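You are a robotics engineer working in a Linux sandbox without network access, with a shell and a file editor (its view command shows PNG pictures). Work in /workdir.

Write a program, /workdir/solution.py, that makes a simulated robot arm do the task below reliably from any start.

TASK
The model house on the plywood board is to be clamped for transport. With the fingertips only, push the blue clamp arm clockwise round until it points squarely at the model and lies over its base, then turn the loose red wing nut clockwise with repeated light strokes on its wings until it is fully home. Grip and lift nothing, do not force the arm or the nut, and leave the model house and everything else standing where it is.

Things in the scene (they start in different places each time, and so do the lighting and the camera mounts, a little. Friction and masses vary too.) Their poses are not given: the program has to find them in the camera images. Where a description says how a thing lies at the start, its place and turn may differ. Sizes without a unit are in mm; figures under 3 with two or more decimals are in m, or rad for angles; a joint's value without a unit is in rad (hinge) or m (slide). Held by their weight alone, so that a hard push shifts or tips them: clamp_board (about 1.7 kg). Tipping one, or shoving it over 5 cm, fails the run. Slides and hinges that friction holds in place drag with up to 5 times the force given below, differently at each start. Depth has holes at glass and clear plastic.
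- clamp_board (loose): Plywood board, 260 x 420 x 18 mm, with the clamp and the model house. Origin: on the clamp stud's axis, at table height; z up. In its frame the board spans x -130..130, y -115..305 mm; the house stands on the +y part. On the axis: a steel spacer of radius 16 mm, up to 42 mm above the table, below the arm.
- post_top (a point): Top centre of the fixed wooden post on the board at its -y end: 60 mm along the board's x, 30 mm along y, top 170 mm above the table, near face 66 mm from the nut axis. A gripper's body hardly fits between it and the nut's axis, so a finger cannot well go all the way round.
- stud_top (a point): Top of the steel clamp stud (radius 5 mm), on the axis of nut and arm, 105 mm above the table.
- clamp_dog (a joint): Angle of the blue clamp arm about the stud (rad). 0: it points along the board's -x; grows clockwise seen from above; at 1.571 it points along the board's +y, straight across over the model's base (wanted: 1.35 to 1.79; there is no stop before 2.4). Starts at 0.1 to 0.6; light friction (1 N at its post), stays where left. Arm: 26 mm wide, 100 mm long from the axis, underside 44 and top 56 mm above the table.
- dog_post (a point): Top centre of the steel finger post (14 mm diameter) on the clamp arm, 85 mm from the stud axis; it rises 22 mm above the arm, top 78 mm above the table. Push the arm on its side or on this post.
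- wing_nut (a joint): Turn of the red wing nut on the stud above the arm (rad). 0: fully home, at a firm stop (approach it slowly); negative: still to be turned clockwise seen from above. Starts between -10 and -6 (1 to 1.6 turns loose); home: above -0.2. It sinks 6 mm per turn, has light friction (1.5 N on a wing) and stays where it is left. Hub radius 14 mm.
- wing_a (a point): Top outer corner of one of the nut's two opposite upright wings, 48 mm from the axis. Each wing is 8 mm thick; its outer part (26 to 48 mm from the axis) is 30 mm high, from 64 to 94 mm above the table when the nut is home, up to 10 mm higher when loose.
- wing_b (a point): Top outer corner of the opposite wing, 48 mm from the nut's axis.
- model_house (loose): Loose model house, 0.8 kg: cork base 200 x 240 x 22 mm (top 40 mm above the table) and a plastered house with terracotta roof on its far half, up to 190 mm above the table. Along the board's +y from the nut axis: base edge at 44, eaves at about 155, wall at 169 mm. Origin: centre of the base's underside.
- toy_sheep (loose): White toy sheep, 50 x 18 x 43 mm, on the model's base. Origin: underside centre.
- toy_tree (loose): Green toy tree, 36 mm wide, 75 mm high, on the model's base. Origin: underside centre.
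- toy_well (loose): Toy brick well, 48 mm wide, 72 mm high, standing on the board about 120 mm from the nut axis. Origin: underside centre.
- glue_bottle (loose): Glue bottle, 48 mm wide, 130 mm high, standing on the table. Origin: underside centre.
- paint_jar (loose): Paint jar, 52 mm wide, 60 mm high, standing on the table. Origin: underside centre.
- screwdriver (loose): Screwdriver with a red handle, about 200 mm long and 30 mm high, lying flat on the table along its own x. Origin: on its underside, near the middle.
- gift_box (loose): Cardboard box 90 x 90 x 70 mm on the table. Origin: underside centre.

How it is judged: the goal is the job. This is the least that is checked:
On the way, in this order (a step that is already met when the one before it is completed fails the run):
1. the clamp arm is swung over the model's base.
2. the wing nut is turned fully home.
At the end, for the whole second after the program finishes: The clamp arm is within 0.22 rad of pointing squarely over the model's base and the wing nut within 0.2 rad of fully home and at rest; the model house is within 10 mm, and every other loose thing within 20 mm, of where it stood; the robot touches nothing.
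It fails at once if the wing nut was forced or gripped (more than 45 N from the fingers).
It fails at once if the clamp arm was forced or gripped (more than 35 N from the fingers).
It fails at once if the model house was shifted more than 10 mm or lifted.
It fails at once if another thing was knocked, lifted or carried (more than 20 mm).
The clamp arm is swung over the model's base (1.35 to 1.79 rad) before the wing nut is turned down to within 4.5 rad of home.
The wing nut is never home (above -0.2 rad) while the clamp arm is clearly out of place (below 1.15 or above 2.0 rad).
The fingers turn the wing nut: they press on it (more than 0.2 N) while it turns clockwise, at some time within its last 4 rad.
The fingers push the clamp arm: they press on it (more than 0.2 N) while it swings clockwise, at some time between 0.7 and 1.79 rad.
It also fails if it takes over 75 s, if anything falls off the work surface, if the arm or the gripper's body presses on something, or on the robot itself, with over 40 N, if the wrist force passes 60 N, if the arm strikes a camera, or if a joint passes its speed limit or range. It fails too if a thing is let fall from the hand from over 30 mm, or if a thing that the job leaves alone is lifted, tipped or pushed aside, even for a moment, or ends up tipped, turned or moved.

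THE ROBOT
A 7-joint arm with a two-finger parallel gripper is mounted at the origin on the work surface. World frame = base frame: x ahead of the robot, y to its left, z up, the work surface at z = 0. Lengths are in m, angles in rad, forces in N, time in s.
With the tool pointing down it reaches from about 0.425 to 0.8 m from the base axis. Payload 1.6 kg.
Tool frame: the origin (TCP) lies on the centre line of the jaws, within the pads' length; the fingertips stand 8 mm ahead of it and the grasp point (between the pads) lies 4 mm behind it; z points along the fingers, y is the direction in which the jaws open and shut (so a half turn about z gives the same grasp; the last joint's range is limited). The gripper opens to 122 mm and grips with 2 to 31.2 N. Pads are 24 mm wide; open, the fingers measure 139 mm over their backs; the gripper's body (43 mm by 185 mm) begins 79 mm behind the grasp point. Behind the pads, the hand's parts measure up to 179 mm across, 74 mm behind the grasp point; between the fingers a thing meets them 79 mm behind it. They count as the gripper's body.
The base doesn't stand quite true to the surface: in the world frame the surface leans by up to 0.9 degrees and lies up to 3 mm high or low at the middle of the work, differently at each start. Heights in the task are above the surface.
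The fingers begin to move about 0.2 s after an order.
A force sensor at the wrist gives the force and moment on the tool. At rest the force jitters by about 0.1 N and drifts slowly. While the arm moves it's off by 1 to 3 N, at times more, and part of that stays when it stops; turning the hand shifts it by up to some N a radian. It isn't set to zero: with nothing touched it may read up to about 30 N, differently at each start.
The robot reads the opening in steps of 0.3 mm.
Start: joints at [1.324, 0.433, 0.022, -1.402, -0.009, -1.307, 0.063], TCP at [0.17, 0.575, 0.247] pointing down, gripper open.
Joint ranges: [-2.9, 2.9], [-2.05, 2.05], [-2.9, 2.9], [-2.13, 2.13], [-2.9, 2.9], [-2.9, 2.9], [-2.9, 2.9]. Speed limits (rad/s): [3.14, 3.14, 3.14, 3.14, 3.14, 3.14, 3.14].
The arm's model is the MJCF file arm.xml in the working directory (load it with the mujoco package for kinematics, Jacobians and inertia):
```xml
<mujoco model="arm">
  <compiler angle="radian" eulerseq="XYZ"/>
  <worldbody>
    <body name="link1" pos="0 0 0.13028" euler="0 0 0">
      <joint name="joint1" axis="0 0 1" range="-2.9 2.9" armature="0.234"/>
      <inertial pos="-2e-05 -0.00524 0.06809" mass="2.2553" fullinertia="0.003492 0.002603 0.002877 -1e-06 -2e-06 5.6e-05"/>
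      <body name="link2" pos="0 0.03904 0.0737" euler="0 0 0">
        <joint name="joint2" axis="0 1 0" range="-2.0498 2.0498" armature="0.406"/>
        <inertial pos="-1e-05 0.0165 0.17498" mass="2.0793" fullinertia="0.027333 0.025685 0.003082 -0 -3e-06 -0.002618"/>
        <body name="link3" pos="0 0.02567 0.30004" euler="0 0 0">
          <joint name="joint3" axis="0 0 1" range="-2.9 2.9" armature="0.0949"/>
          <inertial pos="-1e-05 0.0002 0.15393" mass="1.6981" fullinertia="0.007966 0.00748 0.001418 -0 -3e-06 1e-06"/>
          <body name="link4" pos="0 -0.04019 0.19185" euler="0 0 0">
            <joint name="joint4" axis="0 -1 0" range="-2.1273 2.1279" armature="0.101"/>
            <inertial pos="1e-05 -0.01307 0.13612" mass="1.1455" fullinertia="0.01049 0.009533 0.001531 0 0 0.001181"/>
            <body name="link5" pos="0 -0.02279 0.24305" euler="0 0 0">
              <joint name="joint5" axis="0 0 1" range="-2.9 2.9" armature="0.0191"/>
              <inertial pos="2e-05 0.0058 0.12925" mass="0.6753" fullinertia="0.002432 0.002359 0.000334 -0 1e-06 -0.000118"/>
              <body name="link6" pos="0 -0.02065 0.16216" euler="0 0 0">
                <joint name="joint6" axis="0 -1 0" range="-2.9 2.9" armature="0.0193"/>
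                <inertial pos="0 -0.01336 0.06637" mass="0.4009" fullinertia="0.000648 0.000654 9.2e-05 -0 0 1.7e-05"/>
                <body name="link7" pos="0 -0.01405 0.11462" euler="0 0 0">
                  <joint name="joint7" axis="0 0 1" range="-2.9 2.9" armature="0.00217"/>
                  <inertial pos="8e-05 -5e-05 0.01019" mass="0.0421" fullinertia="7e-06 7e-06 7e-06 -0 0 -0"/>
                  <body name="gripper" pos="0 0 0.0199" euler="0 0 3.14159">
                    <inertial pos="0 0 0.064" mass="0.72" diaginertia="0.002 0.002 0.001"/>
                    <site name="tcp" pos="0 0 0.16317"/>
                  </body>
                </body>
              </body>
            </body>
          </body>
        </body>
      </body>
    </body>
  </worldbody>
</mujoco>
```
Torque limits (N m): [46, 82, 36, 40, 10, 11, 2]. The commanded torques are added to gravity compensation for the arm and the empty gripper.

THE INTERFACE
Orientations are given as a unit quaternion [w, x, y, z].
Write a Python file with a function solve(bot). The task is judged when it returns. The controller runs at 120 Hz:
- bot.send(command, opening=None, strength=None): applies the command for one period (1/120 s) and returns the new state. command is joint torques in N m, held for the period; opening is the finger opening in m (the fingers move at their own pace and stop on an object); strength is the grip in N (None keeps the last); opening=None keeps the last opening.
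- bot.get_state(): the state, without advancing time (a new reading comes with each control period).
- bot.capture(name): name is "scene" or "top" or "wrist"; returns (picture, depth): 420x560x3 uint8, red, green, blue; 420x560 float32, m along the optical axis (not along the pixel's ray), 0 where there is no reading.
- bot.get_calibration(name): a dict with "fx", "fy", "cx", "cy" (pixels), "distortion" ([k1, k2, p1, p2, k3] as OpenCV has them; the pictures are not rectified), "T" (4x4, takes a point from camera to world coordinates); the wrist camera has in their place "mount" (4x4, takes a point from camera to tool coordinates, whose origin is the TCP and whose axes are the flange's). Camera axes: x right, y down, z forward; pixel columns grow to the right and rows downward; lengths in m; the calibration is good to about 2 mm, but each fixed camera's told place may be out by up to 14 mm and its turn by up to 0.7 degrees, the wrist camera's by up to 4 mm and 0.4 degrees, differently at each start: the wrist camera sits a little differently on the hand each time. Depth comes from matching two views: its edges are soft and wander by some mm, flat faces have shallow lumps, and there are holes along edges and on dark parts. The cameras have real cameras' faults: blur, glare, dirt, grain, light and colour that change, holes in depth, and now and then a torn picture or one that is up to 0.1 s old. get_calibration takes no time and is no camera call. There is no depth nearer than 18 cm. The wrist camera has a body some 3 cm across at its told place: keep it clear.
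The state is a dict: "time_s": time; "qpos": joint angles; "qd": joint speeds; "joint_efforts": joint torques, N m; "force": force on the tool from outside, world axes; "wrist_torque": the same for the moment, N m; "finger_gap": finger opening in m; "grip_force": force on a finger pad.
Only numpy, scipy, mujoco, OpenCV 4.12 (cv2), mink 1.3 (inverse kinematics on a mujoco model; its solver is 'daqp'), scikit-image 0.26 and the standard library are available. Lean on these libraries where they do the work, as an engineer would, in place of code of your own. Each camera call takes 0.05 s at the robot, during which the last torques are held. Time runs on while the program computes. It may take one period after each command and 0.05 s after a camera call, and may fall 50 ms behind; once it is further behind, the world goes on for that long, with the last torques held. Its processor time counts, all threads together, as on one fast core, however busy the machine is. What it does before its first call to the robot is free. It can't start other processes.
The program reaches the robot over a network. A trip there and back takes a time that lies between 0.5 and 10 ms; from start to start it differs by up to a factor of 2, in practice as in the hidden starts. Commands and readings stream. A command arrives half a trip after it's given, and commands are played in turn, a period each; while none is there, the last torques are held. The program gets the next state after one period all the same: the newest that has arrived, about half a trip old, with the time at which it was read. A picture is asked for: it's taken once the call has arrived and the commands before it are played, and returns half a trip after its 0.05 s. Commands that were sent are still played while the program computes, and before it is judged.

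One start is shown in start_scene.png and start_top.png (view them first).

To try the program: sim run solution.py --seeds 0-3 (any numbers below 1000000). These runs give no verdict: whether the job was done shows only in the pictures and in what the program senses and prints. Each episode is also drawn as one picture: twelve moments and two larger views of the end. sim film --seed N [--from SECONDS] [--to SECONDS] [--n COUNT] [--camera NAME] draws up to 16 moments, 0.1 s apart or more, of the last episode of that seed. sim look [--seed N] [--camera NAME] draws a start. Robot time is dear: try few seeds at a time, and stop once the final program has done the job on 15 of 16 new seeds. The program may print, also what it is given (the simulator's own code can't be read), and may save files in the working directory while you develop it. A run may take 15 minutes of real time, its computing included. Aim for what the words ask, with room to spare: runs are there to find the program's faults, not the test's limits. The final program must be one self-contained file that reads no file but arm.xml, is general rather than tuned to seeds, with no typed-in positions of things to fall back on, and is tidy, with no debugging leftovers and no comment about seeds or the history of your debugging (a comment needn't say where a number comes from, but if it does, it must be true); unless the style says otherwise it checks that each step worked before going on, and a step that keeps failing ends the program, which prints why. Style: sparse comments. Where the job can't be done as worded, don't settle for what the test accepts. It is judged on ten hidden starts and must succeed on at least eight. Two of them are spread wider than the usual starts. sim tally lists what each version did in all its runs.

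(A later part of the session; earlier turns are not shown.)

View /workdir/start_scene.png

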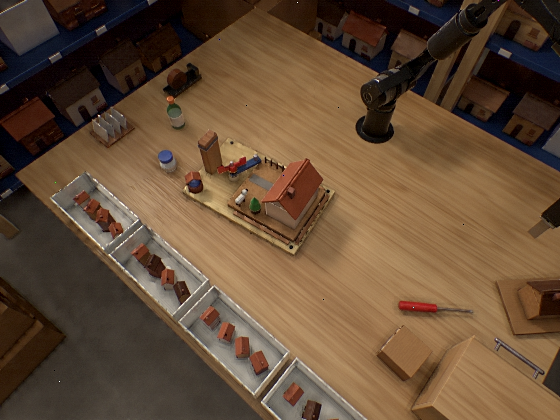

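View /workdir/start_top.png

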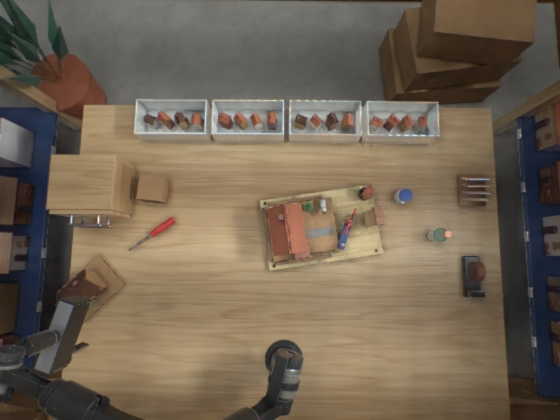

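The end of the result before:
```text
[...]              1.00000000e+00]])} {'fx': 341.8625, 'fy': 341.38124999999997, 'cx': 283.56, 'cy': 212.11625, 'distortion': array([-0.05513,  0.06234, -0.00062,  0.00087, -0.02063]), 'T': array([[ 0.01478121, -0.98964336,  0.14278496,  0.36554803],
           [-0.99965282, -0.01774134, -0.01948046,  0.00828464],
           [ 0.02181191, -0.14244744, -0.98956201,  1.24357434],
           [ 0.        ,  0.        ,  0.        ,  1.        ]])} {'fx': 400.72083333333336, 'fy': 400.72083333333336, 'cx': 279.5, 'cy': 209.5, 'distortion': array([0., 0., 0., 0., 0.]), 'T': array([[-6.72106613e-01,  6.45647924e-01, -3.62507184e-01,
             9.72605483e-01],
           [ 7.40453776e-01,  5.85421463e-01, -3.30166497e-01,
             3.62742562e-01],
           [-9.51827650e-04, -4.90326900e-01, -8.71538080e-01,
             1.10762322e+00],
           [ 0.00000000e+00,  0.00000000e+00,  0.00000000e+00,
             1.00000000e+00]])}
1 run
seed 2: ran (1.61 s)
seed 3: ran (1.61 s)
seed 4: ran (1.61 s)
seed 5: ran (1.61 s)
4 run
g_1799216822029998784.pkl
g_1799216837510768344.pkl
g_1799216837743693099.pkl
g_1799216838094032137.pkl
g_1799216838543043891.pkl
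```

```bash
cd /workdir; cat > view.py <<'E'
import numpy as np, pickle, glob, cv2
def cloud(dep,c,T):
    K=np.array([[c['fx'],0,c['cx']],[0,c['fy'],c['cy']],[0,0,1]])
    u,v=np.meshgrid(np.arange(560.),np.arange(420.))
    r=cv2.undistortPoints(np.stack([u,v],-1).reshape(-1,1,2),K,c['distortion']).reshape(420,560,2)
    P=np.dstack([r*dep[...,None],dep])
    return P@T[:3,:3].T+T[:3,3]
if __name__=='__main__':
  rows=[]
  for f in sorted(glob.glob('data/g_*'))[:4]:
    d=pickle.load(open(f,'rb')); r=[]
    for n in ('top','scene'):
        im,dep=d[n][0]; P=cloud(dep,d['cal_'+n],d['cal_'+n]['T'])
        h=cv2.applyColorMap(np.clip((P[...,2]+.02)/.24*255,0,255).astype('u1'),cv2.COLORMAP_TURBO); h[dep==0]=0
        r.append(cv2.resize(h[100:320,120:420],None,fx=2,fy=2,interpolation=0))
    r.append(cv2.resize(d['top'][0][0][100:320,120:420,::-1],None,fx=2,fy=2))
    rows.append(np.hstack(r))
  cv2.imwrite('m.png',np.vstack(rows))
E
python view.py
```

View /workdir/m.png

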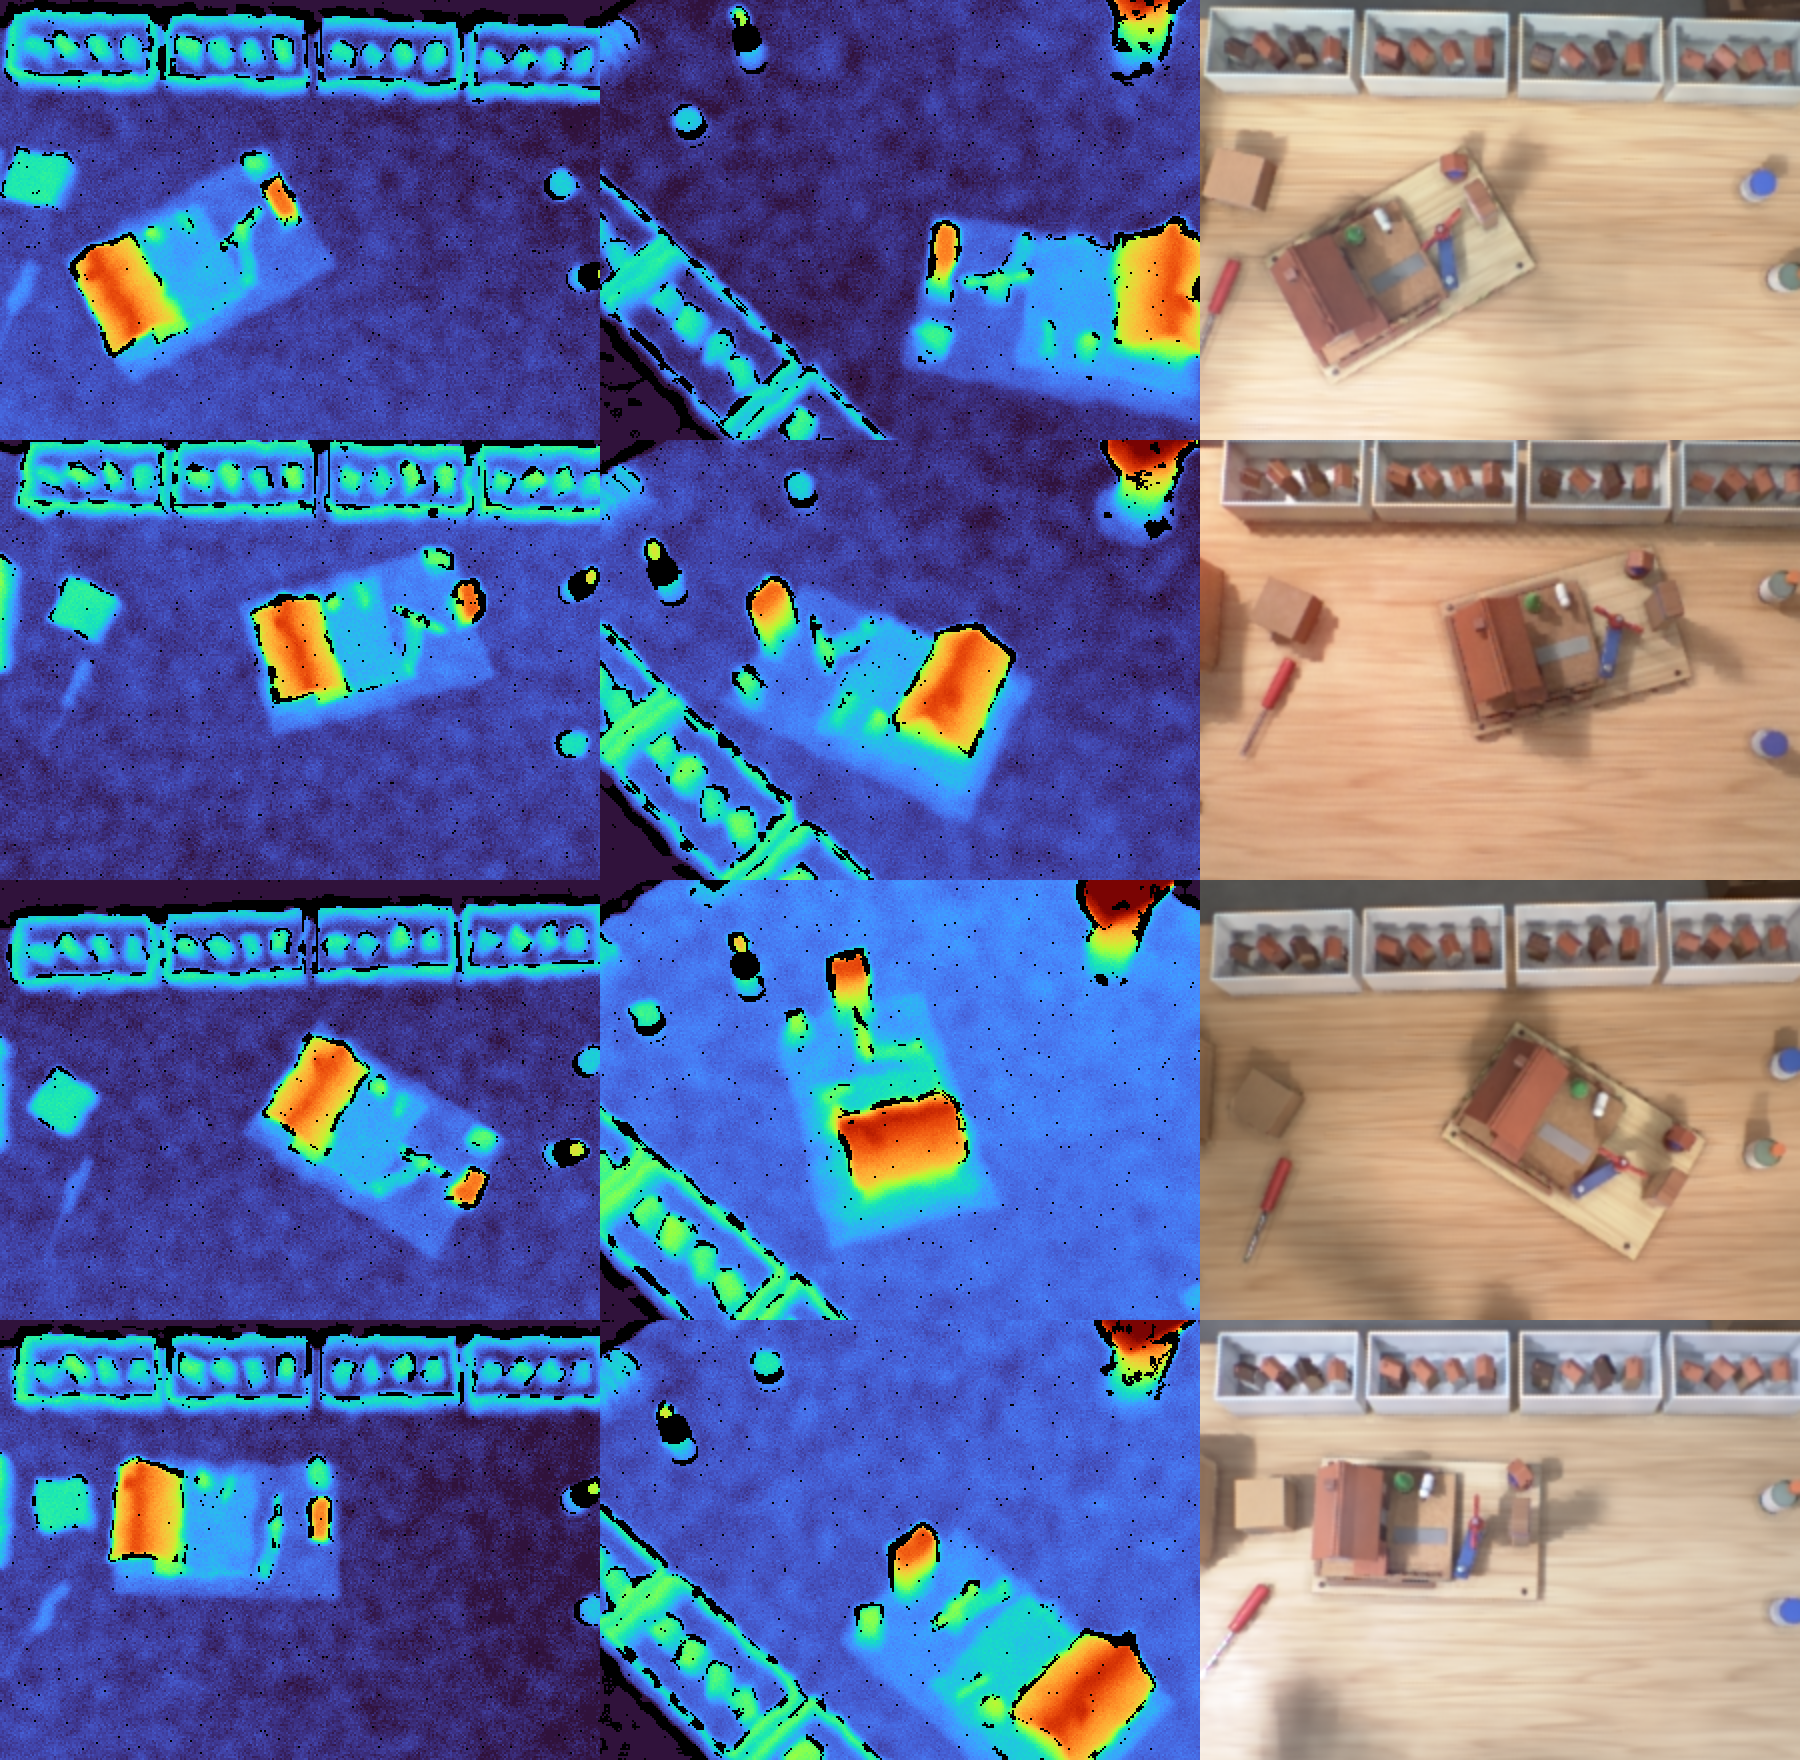

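```bash
cd /workdir; cat > base.py <<'E'
import cv2
import mink
import mujoco
import numpy as np
from scipy.optimize import least_squares

DT = 1 / 120
TIP = 0.008

cv2.setNumThreads(1)


class Failure(Exception):
    pass


def rot2(a):
    return np.array([[np.cos(a), -np.sin(a)], [np.sin(a), np.cos(a)]])


def wrap(a, period=2 * np.pi):
    return (a + period / 2) % period - period / 2


def smooth(s):
    return s ** 3 * (10 - 15 * s + 6 * s * s)


class Arm:
    """Torque control of a downward-pointing hand. A pose is fingertip x, y, z and the heading of the tool's x."""

    KP = np.array([500., 700., 300., 450., 60., 70., 4.])
    KD = np.array([40., 50., 15., 25., 2.2, 2.4, 0.12])
    KI = 4 * KP
    I_MAX = np.array([6., 8., 5., 6., 2.5, 3., 0.5])
    TORQUE_MAX = 0.8 * np.array([46., 82., 36., 40., 10., 11., 2.])

    def __init__(self, bot, model):
        self.bot, self.model = bot, model
        self.data = mujoco.MjData(model)
        self.ik = mink.Configuration(model)
        self.frame = mink.FrameTask("tcp", "site", position_cost=1.0, orientation_cost=0.3)
        self.posture = mink.PostureTask(model, cost=[0, 0, 3e-3, 0, 0, 0, 0])
        self.posture.set_target(np.zeros(7))
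        self.limits = [mink.ConfigurationLimit(model, min_distance_from_limits=0.04)]
        self.state = bot.get_state()
        self.ik.update(self.state["qpos"])
        self.qd_ref = np.zeros(7)
        self.integral = np.zeros(7)
        self.opening = None
        self.pose = self.tip()
        self.log = []

    def tool(self):
        self.data.qpos[:] = self.state["qpos"]
        mujoco.mj_kinematics(self.model, self.data)
        T = np.eye(4)
        T[:3, :3], T[:3, 3] = self.data.site_xmat[0].reshape(3, 3), self.data.site_xpos[0]
        return T

    def tip(self):
        T = self.tool()
        return np.append(T[:3, 3] + TIP * T[:3, 2], np.arctan2(T[1, 0], T[0, 0]))

    def step(self, pose):
        c, s = np.cos(pose[3]), np.sin(pose[3])
        R = mink.SO3.from_matrix(np.array([[c, s, 0], [s, -c, 0], [0, 0, -1.]]))
        self.frame.set_target(mink.SE3.from_rotation_and_translation(R, pose[:3] + [0, 0, TIP]))
        qd = mink.solve_ik(self.ik, [self.frame, self.posture], DT, "daqp", damping=1e-6, limits=self.limits)
        qd = self.qd_ref + np.clip(qd - self.qd_ref, -12 * DT, 12 * DT)
        self.ik.integrate_inplace(qd, DT)
        self.data.qpos[:], self.data.qvel[:] = self.ik.q, qd
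        self.data.qacc[:] = (qd - self.qd_ref) / DT
        mujoco.mj_inverse(self.model, self.data)
        error = self.ik.q - 2 * DT * qd - self.state["qpos"]
        self.integral = np.clip(self.integral + self.KI * error * DT, -self.I_MAX, self.I_MAX)
        torque = self.data.qfrc_inverse + self.KP * error + self.KD * (qd - self.state["qd"]) + self.integral
        self.qd_ref, self.pose = qd, np.array(pose)
        self.state = self.bot.send(np.clip(torque, -self.TORQUE_MAX, self.TORQUE_MAX), opening=self.opening)
        s=self.state
        self.log.append(np.r_[s['time_s'],self.pose,self.tip(),s['force'],s['wrist_torque'],error,s['qd'],torque,s['finger_gap'],s['qpos']])

    def hold(self, seconds):
        for _ in range(round(seconds / DT)):
            self.step(self.pose)

    def follow(self, path, seconds):
        n = round(seconds / DT)
        for i in range(1, n + 1):
            self.step(path(smooth(i / n)))

    def move(self, goal, speed=0.2):
        start = self.pose
        delta = goal - start
        seconds = max(0.5, 0.3 + np.linalg.norm(delta[:3]) / speed, 0.3 + abs(delta[3]) / 1.3)
        self.follow(lambda s: start + s * delta, seconds)


def rays(cal):
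    K = np.array([[cal["fx"], 0, cal["cx"]], [0, cal["fy"], cal["cy"]], [0, 0, 1]])
    pixels = np.mgrid[:420, :560][::-1].reshape(2, -1).T.astype(np.float32)
    xy = cv2.undistortPoints(pixels[:, None], K, np.asarray(cal["distortion"], float))[:, 0]
    return np.c_[xy, np.ones(len(xy), np.float32)]


def cloud(ray, depth, T):
    depth = depth.ravel()
    return (ray * depth[:, None])[depth > 0] @ T[:3, :3].T + T[:3, 3]


def fit_plane(p, level, bands):
    A = np.c_[p[:, :2], np.ones(len(p))]
    plane = np.array([0, 0, level])
    for band in bands:
        near = np.abs(p[:, 2] - A @ plane) < band
        plane = np.linalg.lstsq(A[near], p[near, 2], rcond=None)[0]
    return plane


def board_height(x, y):
    h = np.zeros(np.shape(x), np.float32)
    for half_x, y0, y1, z in [(0.13, -0.115, 0.305, 0.018), (0.1, 0.044, 0.284, 0.04),
                              (0.085, 0.155, 0.275, 0.12), (0.03, -0.096, -0.066, 0.12)]:
        h[(np.abs(x) < half_x) & (y > y0) & (y < y1)] = z
    return h


def find_board(points):
    """Match the board's outline of heights to a height map of the table: stud x, y, board yaw, misfit."""
    cell, low, size = 0.006, np.array([0.05, -0.75]), (180, 250)
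    table = points[(np.abs(points[:, 0] - 0.5) < 0.3) & (np.abs(points[:, 1]) < 0.5)][::7]
    plane = fit_plane(table, np.median(table[:, 2]), (0.02, 0.01, 0.006))
    z = points[:, 2] - points[:, :2] @ plane[:2] - plane[2]
    ij = np.floor((points[:, :2] - low) / cell).astype(int)
    keep = np.all((ij >= 0) & (ij < size), axis=1) & (z < 0.25)
    top = np.full(size, -1, np.float32)
    np.maximum.at(top, tuple(ij[keep].T), z[keep].astype(np.float32))
    seen = (top > -0.02).astype(np.float32)
    top = np.sqrt(np.clip(top, 0, 0.12) + 0.01) * seen
    grid = np.mgrid[-45:46, -45:46].reshape(2, -1).T * cell
    best = (np.inf,)
    for yaw in np.radians(np.arange(-180, 180, 5)):
        x, y = (grid @ rot2(yaw) + [0, 0.095]).T.reshape(2, 91, 91)
        mask = ((np.abs(x) < 0.15) & (np.abs(y - 0.095) < 0.23)).astype(np.float32)
        want = np.sqrt(board_height(x, y) + 0.01) * mask
        cost = sum(cv2.matchTemplate(a, b, cv2.TM_CCORR) for a, b in
                   [(top * top - 0.004 * seen, mask), (top, -2 * want), (seen, want * want)]) / mask.sum() + 0.004
        i = np.unravel_index(cost.argmin(), cost.shape)
        if cost[i] < best[0]:
            best = cost[i], low + (np.array(i) + 45.5) * cell - rot2(yaw) @ [0, 0.095], yaw
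    return best[1], best[2], best[0]
E
cat > t1.py <<'E'
from base import *
import pickle,glob,time
for f in sorted(glob.glob('data/g_*')):
    d=pickle.load(open(f,'rb'))
    for n in ('top','scene'):
        t=time.process_time()
        c=d['cal_'+n]; r=find_board(cloud(rays(c),d[n][0][1],c['T'])); print(n,r,time.process_time()-t)
m=mujoco.MjModel.from_xml_path('arm.xml'); D=mujoco.MjData(m)
for q in ([0,.3,0,-1.9,0,-.94,0],[0,.8,0,-1,0,-1.34,0]):
    D.qpos[:]=q; mujoco.mj_forward(m,D); M=np.zeros((7,7)); 
    for i in range(7): mujoco.mj_mulM(m,D,M[i],np.eye(7)[i])
    print(D.site_xpos,D.site_xmat.round(2),np.diag(M).round(3)); print(np.sort(np.linalg.eigvals(np.linalg.inv(M)@np.diag(Arm.KD))).round(1),np.sqrt(np.sort(np.linalg.eigvals(np.linalg.inv(M)@np.diag(Arm.KP)))).round(1))
E
python t1.py
```

```text
top (array([0.5205    , 0.13672759]), np.float64(0.5235987755982988), np.float32(0.0017452582)) 0.73955236
scene (array([0.5325    , 0.11872759]), np.float64(0.5235987755982988), np.float32(0.0022553946)) 0.6932211469999996
top (array([ 0.59358781, -0.18476295]), np.float64(0.2617993877991494), np.float32(0.0016672725)) 0.6607451929999999
scene (array([ 0.59358781, -0.17276295]), np.float64(0.2617993877991494), np.float32(0.0021115886)) 0.5772686179999997
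top (array([ 0.44251024, -0.18281944]), np.float64(-0.6108652381980153), np.float32(0.0017590271)) 0.666362586
scene (array([ 0.43651024, -0.18881944]), np.float64(-0.6108652381980153), np.float32(0.002109653)) 0.6051414209999999
top (array([0.5667202, 0.0703615]), np.float64(-0.08726646259971647), np.float32(0.002001262)) 0.6129297109999996
scene (array([0.575, 0.064]), np.float64(0.0), np.float32(0.0021041413)) 0.5804238069999998
top (array([ 0.44822578, -0.17806482]), np.float64(-0.8726646259971648), np.float32(0.0015921106)) 0.619475606
scene (array([ 0.43022578, -0.17206482]), np.float64(-0.8726646259971648), np.float32(0.0022401372)) 0.609994423999999
[[ 0.47344838 -0.03297     0.13774431]] [[ 1.  0.  0.  0. -1.  0.  0.  0. -1.]] [0.775 1.566 0.442 0.536 0.043 0.053 0.003]
[ 21.1  27.7  34.8  37.6  76.7  92.  144. ] [19.2 20.5 26.9 35.3 42.2 46.4 49.3]
[[ 0.7479472  -0.03297     0.15692888]] [[ 1.  0.  0.  0. -1. -0.  0.  0. -1.]] [1.764 2.306 0.442 0.485 0.053 0.053 0.003]
[ 13.9  18.6  37.7  39.8  59.2 109.4 119.6] [14.7 16.4 31.3 35.3 35.9 47.4 49.4]
```

```bash
cd /workdir; python - <<'E'
s=open('base.py').read()
a=s.index("    KP = np"); b=s.index("    I_MAX")
s=s[:a]+"    KP, KD, KI = 550., 36., 2500.\n"+s[b:]
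s=s.replace("""        self.data.qacc[:] = (qd - self.qd_ref) / DT
        mujoco.mj_inverse(self.model, self.data)
        error = self.ik.q - 2 * DT * qd - self.state["qpos"]
        self.integral = np.clip(self.integral + self.KI * error * DT, -self.I_MAX, self.I_MAX)
        torque = self.data.qfrc_inverse + self.KP * error + self.KD * (qd - self.state["qd"]) + self.integral
""","""        error = self.ik.q - 2 * DT * qd - self.state["qpos"]
        self.data.qacc[:] = (qd - self.qd_ref) / DT + self.KP * error + self.KD * (qd - self.state["qd"])
        mujoco.mj_inverse(self.model, self.data)
        gain = np.zeros(7)
        mujoco.mj_mulM(self.model, self.data, gain, self.KI * DT * error)
        self.integral = np.clip(self.integral + gain, -self.I_MAX, self.I_MAX)
        torque = self.data.qfrc_inverse + self.integral
""")
open('base.py','w').write(s)
E
cat base.py > p1.py; cat >> p1.py <<'E'

def solve(bot):
    import pickle,time
    model=mujoco.MjModel.from_xml_path('arm.xml'); model.opt.gravity[:]=0
    cal=bot.get_calibration('top')
    d={'cal':bot.get_calibration('wrist'),'views':[]}
    xy,yaw,cost=find_board(cloud(rays(cal),bot.capture('top')[1],cal['T']))
    print(xy,yaw,cost); d['coarse']=xy,yaw
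    arm=Arm(bot,model); print(arm.pose, arm.state['time_s'])
    arm.opening=0.0
    def snap():
        arm.hold(0.3); d['views'].append((arm.tool(),*bot.capture('wrist')))
    def at(x,y,z,h): return np.r_[xy+rot2(yaw)@[x,y],z,yaw+h]
    try:
        p=arm.pose.copy(); p[2]=0.28; arm.move(p)
        arm.move(at(0,-0.02,0.28,np.pi/2),0.3)
        arm.move(at(0,-0.02,0.20,np.pi/2)); snap()
        arm.move(at(0,0.02,0.20,-np.pi/2)); snap()
        arm.move(at(-.02,0,0.20,0)); snap()
        arm.move(at(-.038,0,0.19,np.pi/2)); snap()
        arm.follow(lambda s:at(-.038*np.cos(np.pi*s),.038*np.sin(np.pi*s),.19,np.pi/2-np.pi*s),4); snap()
    finally:
        d['log']=np.array(arm.log)
        pickle.dump(d,open(f'data/w_{time.time_ns()}.pkl','wb'))
E
sim run p1.py --seeds 1-1
cat > plot.py <<'E'
import numpy as np, cv2
def plot(t,groups,fn='m.png',W=1600,H=200):
    rows=[]
    for name,Y in groups:
        Y=np.asarray(Y).reshape(len(t),-1); im=np.full((H,W,3),255,'u1'); lo,hi=np.nanmin(Y),np.nanmax(Y)+1e-9
        X=(t-t[0])/(t[-1]-t[0])*(W-1)
        for s in range(int(t[0])+1,int(t[-1])+1):
            x=int((s-t[0])/(t[-1]-t[0])*(W-1)); cv2.line(im,(x,0),(x,H),(225,225,225)); cv2.putText(im,str(s),(x,H-3),0,.35,(0,0,0))
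        y0=int((hi)/(hi-lo)*(H-10)+5); cv2.line(im,(0,y0),(W,y0),(180,180,180))
        for k,c in zip(range(Y.shape[1]),[(0,0,255),(0,160,0),(255,0,0),(0,160,200),(200,0,200),(200,160,0),(0,0,0)]):
            cv2.polylines(im,[np.c_[X,(hi-np.nan_to_num(Y[:,k]))/(hi-lo)*(H-10)+5].astype('i4')],False,c)
        cv2.putText(im,f'{name} [{lo:.3g},{hi:.3g}]',(5,15),0,.5,(0,0,0)); im[-1]=0; rows.append(im)
    cv2.imwrite(fn,np.vstack(rows))
E
cat > t2.py <<'E'
import pickle,glob,numpy as np,cv2
from plot import plot
from view import cloud
d=pickle.load(open(sorted(glob.glob('data/w_*'))[-1],'rb')); L=d['log']; t=L[:,0]
plot(t,[('tip err mm',1e3*(L[:,5:8]-L[:,1:4])),('F',L[:,9:12]),('M',L[:,12:15]),('qerr',L[:,15:22]),('qd',L[:,22:29]),('tau',L[:,29:33]),('tauw',L[:,33:36]),('gap',L[:,36])])
r=[]
for T,im,dep in d['views'][:4]:
    P=cloud(dep,d['cal'],T@d['cal']['mount']); h=cv2.applyColorMap(np.clip((P[...,2])/.13*255,0,255).astype('u1'),cv2.COLORMAP_TURBO); h[dep==0]=0
    r.append(np.hstack([im[...,::-1],h]))
cv2.imwrite('m2.png',np.vstack(r))
E
python t2.py
```

View /workdir/m.png

View /workdir/m2.png

```text
seed 1: ran (16.37 s, 0.05 s of it while the program computed)
  peaks (forces smoothed over 0.04 s; joint_speed as a share of its limit): {'wrist_N': 6.12, 'joint_speed': 0.88}
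  printed:
    [0.5205     0.13672759] 0.5235987755982988 0.0017452582
    [0.16583755 0.57484306 0.231073   1.285704  ] 0.1
seed 1 drawn, picture: /workdir/pics/film_6_1.png
1 run
```

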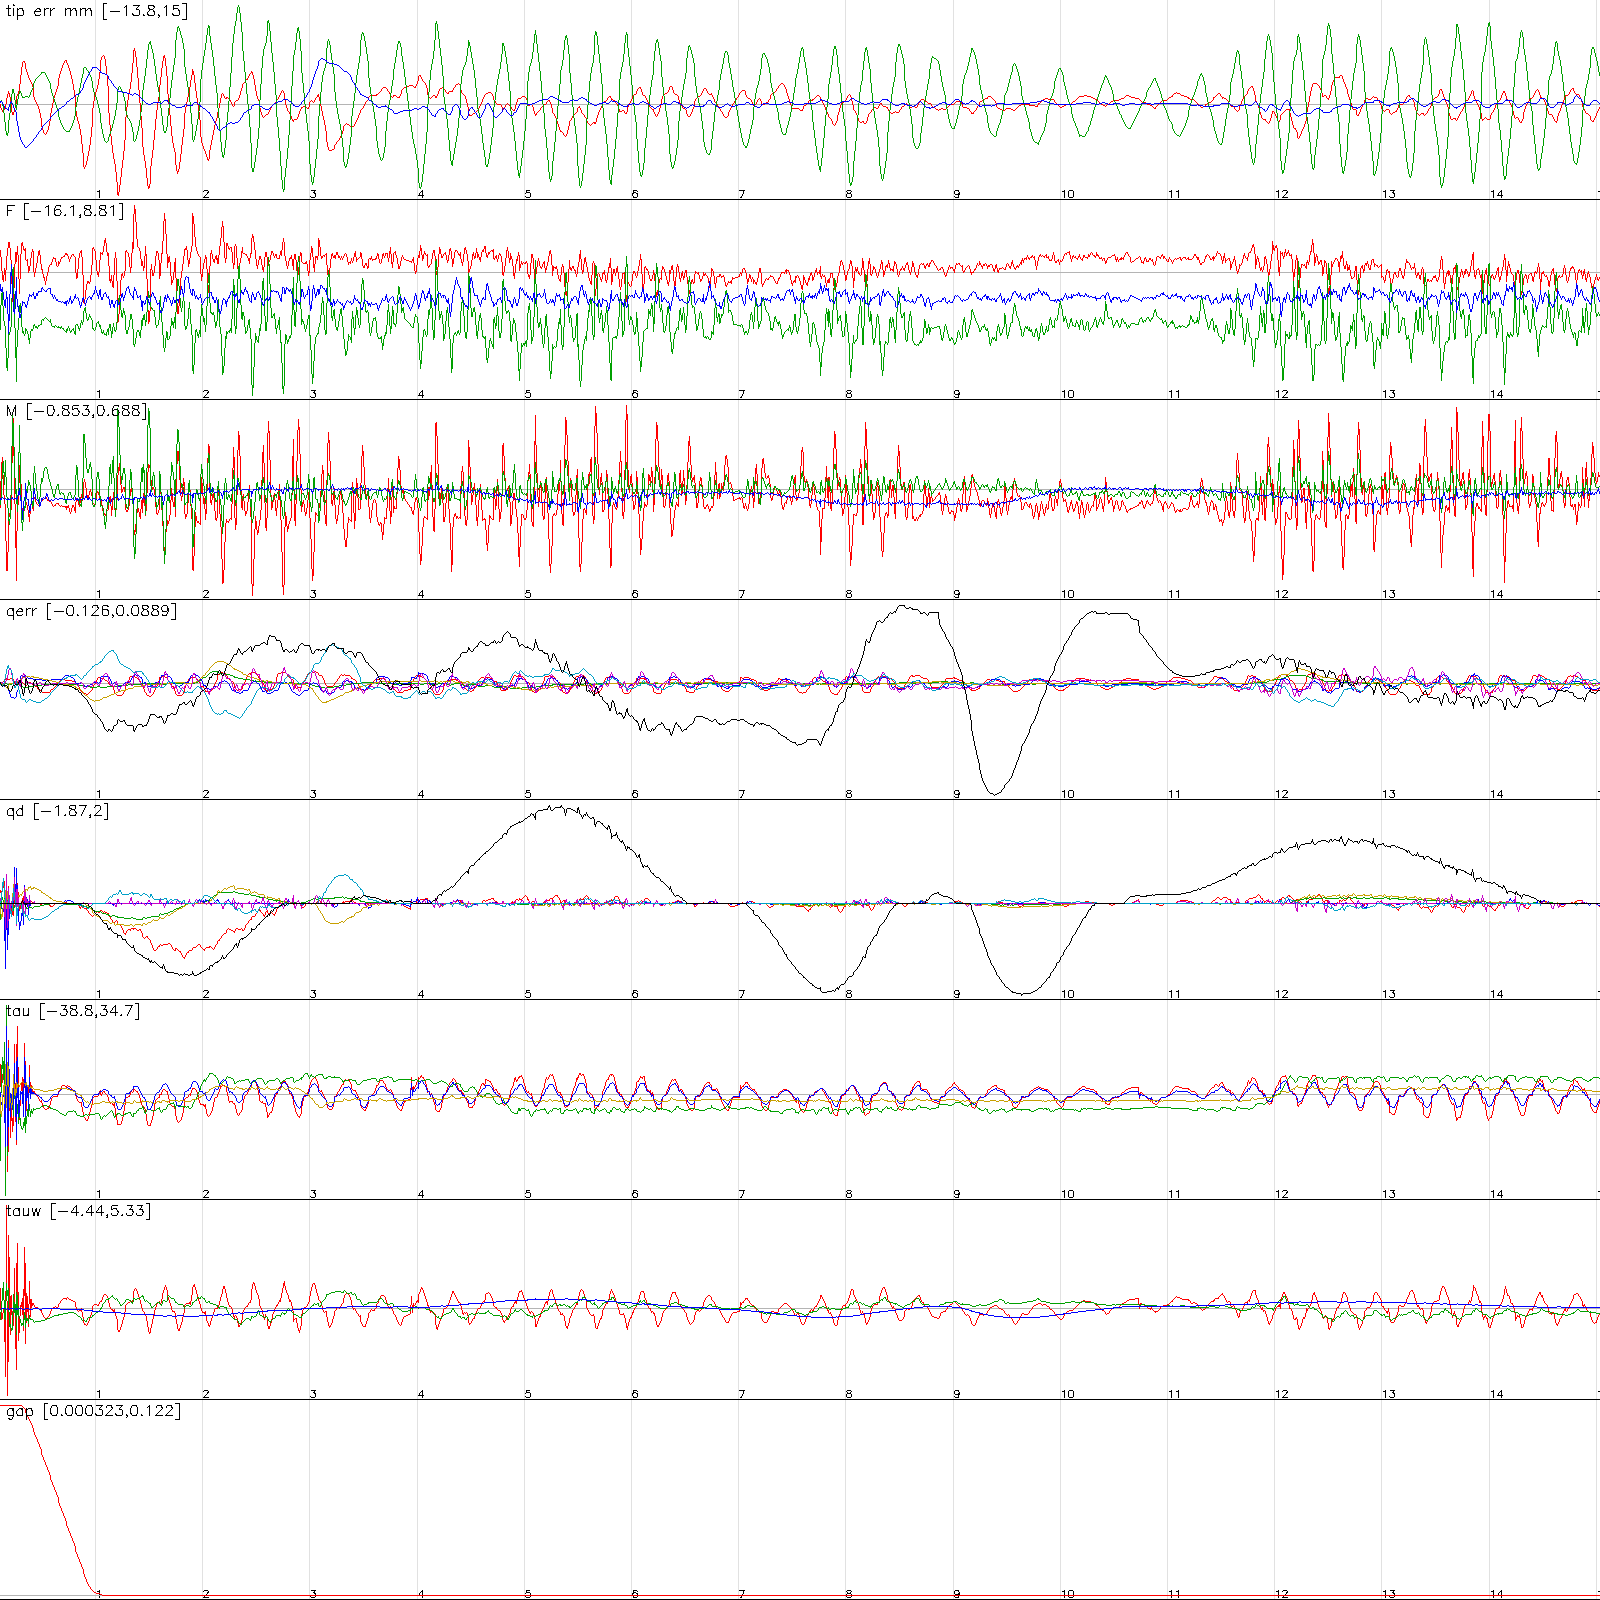

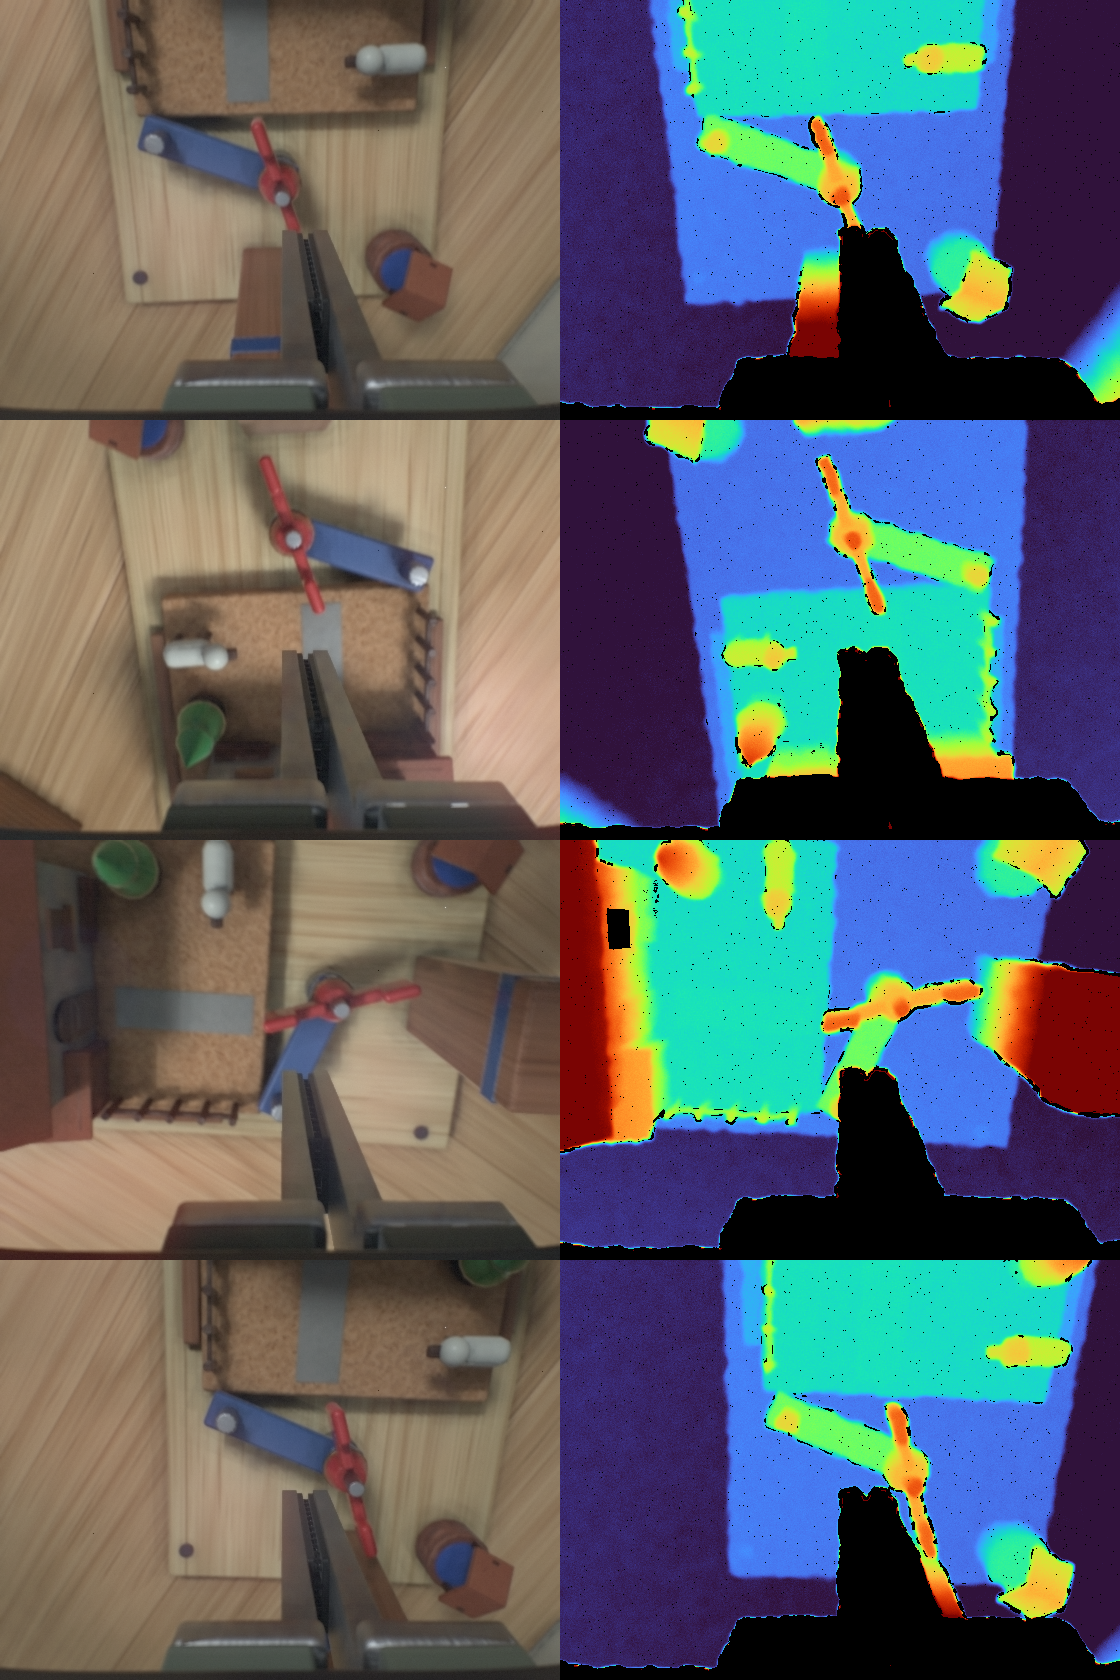

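```bash
cd /workdir; cat > t3.py <<'E'
import pickle,glob,numpy as np,cv2,sys
from plot import plot
d=pickle.load(open(sorted(glob.glob('data/w_*'))[-1],'rb')); L=d['log']; t=L[:,0]
print(np.unique(np.diff(t).round(4),return_counts=True))
for fn,a,b in (('m.png',12,13.5),('m2.png',0,1)):
    l=L[(t>a)&(t<b)]; q=l[:,37:44]; dq=np.gradient(q,l[:,0],axis=0); g=[]
    for j in (0,2,4):
        g+=[(f'qd{j+1} meas, diff',np.c_[l[:,22+j],dq[:,j]]),(f'err{j+1}, q',np.c_[l[:,15+j],q[:,j]-q[:,j].mean()]),(f'tau{j+1}',l[:,29+j])]
    plot(l[:,0],g,fn,H=160)
E
python t3.py
```

View /workdir/m.png

View /workdir/m2.png

```text
(array([0.0083, 0.0084, 0.0583, 0.0584, 0.0666]), array([1174,  587,    1,    2,    1]))
```

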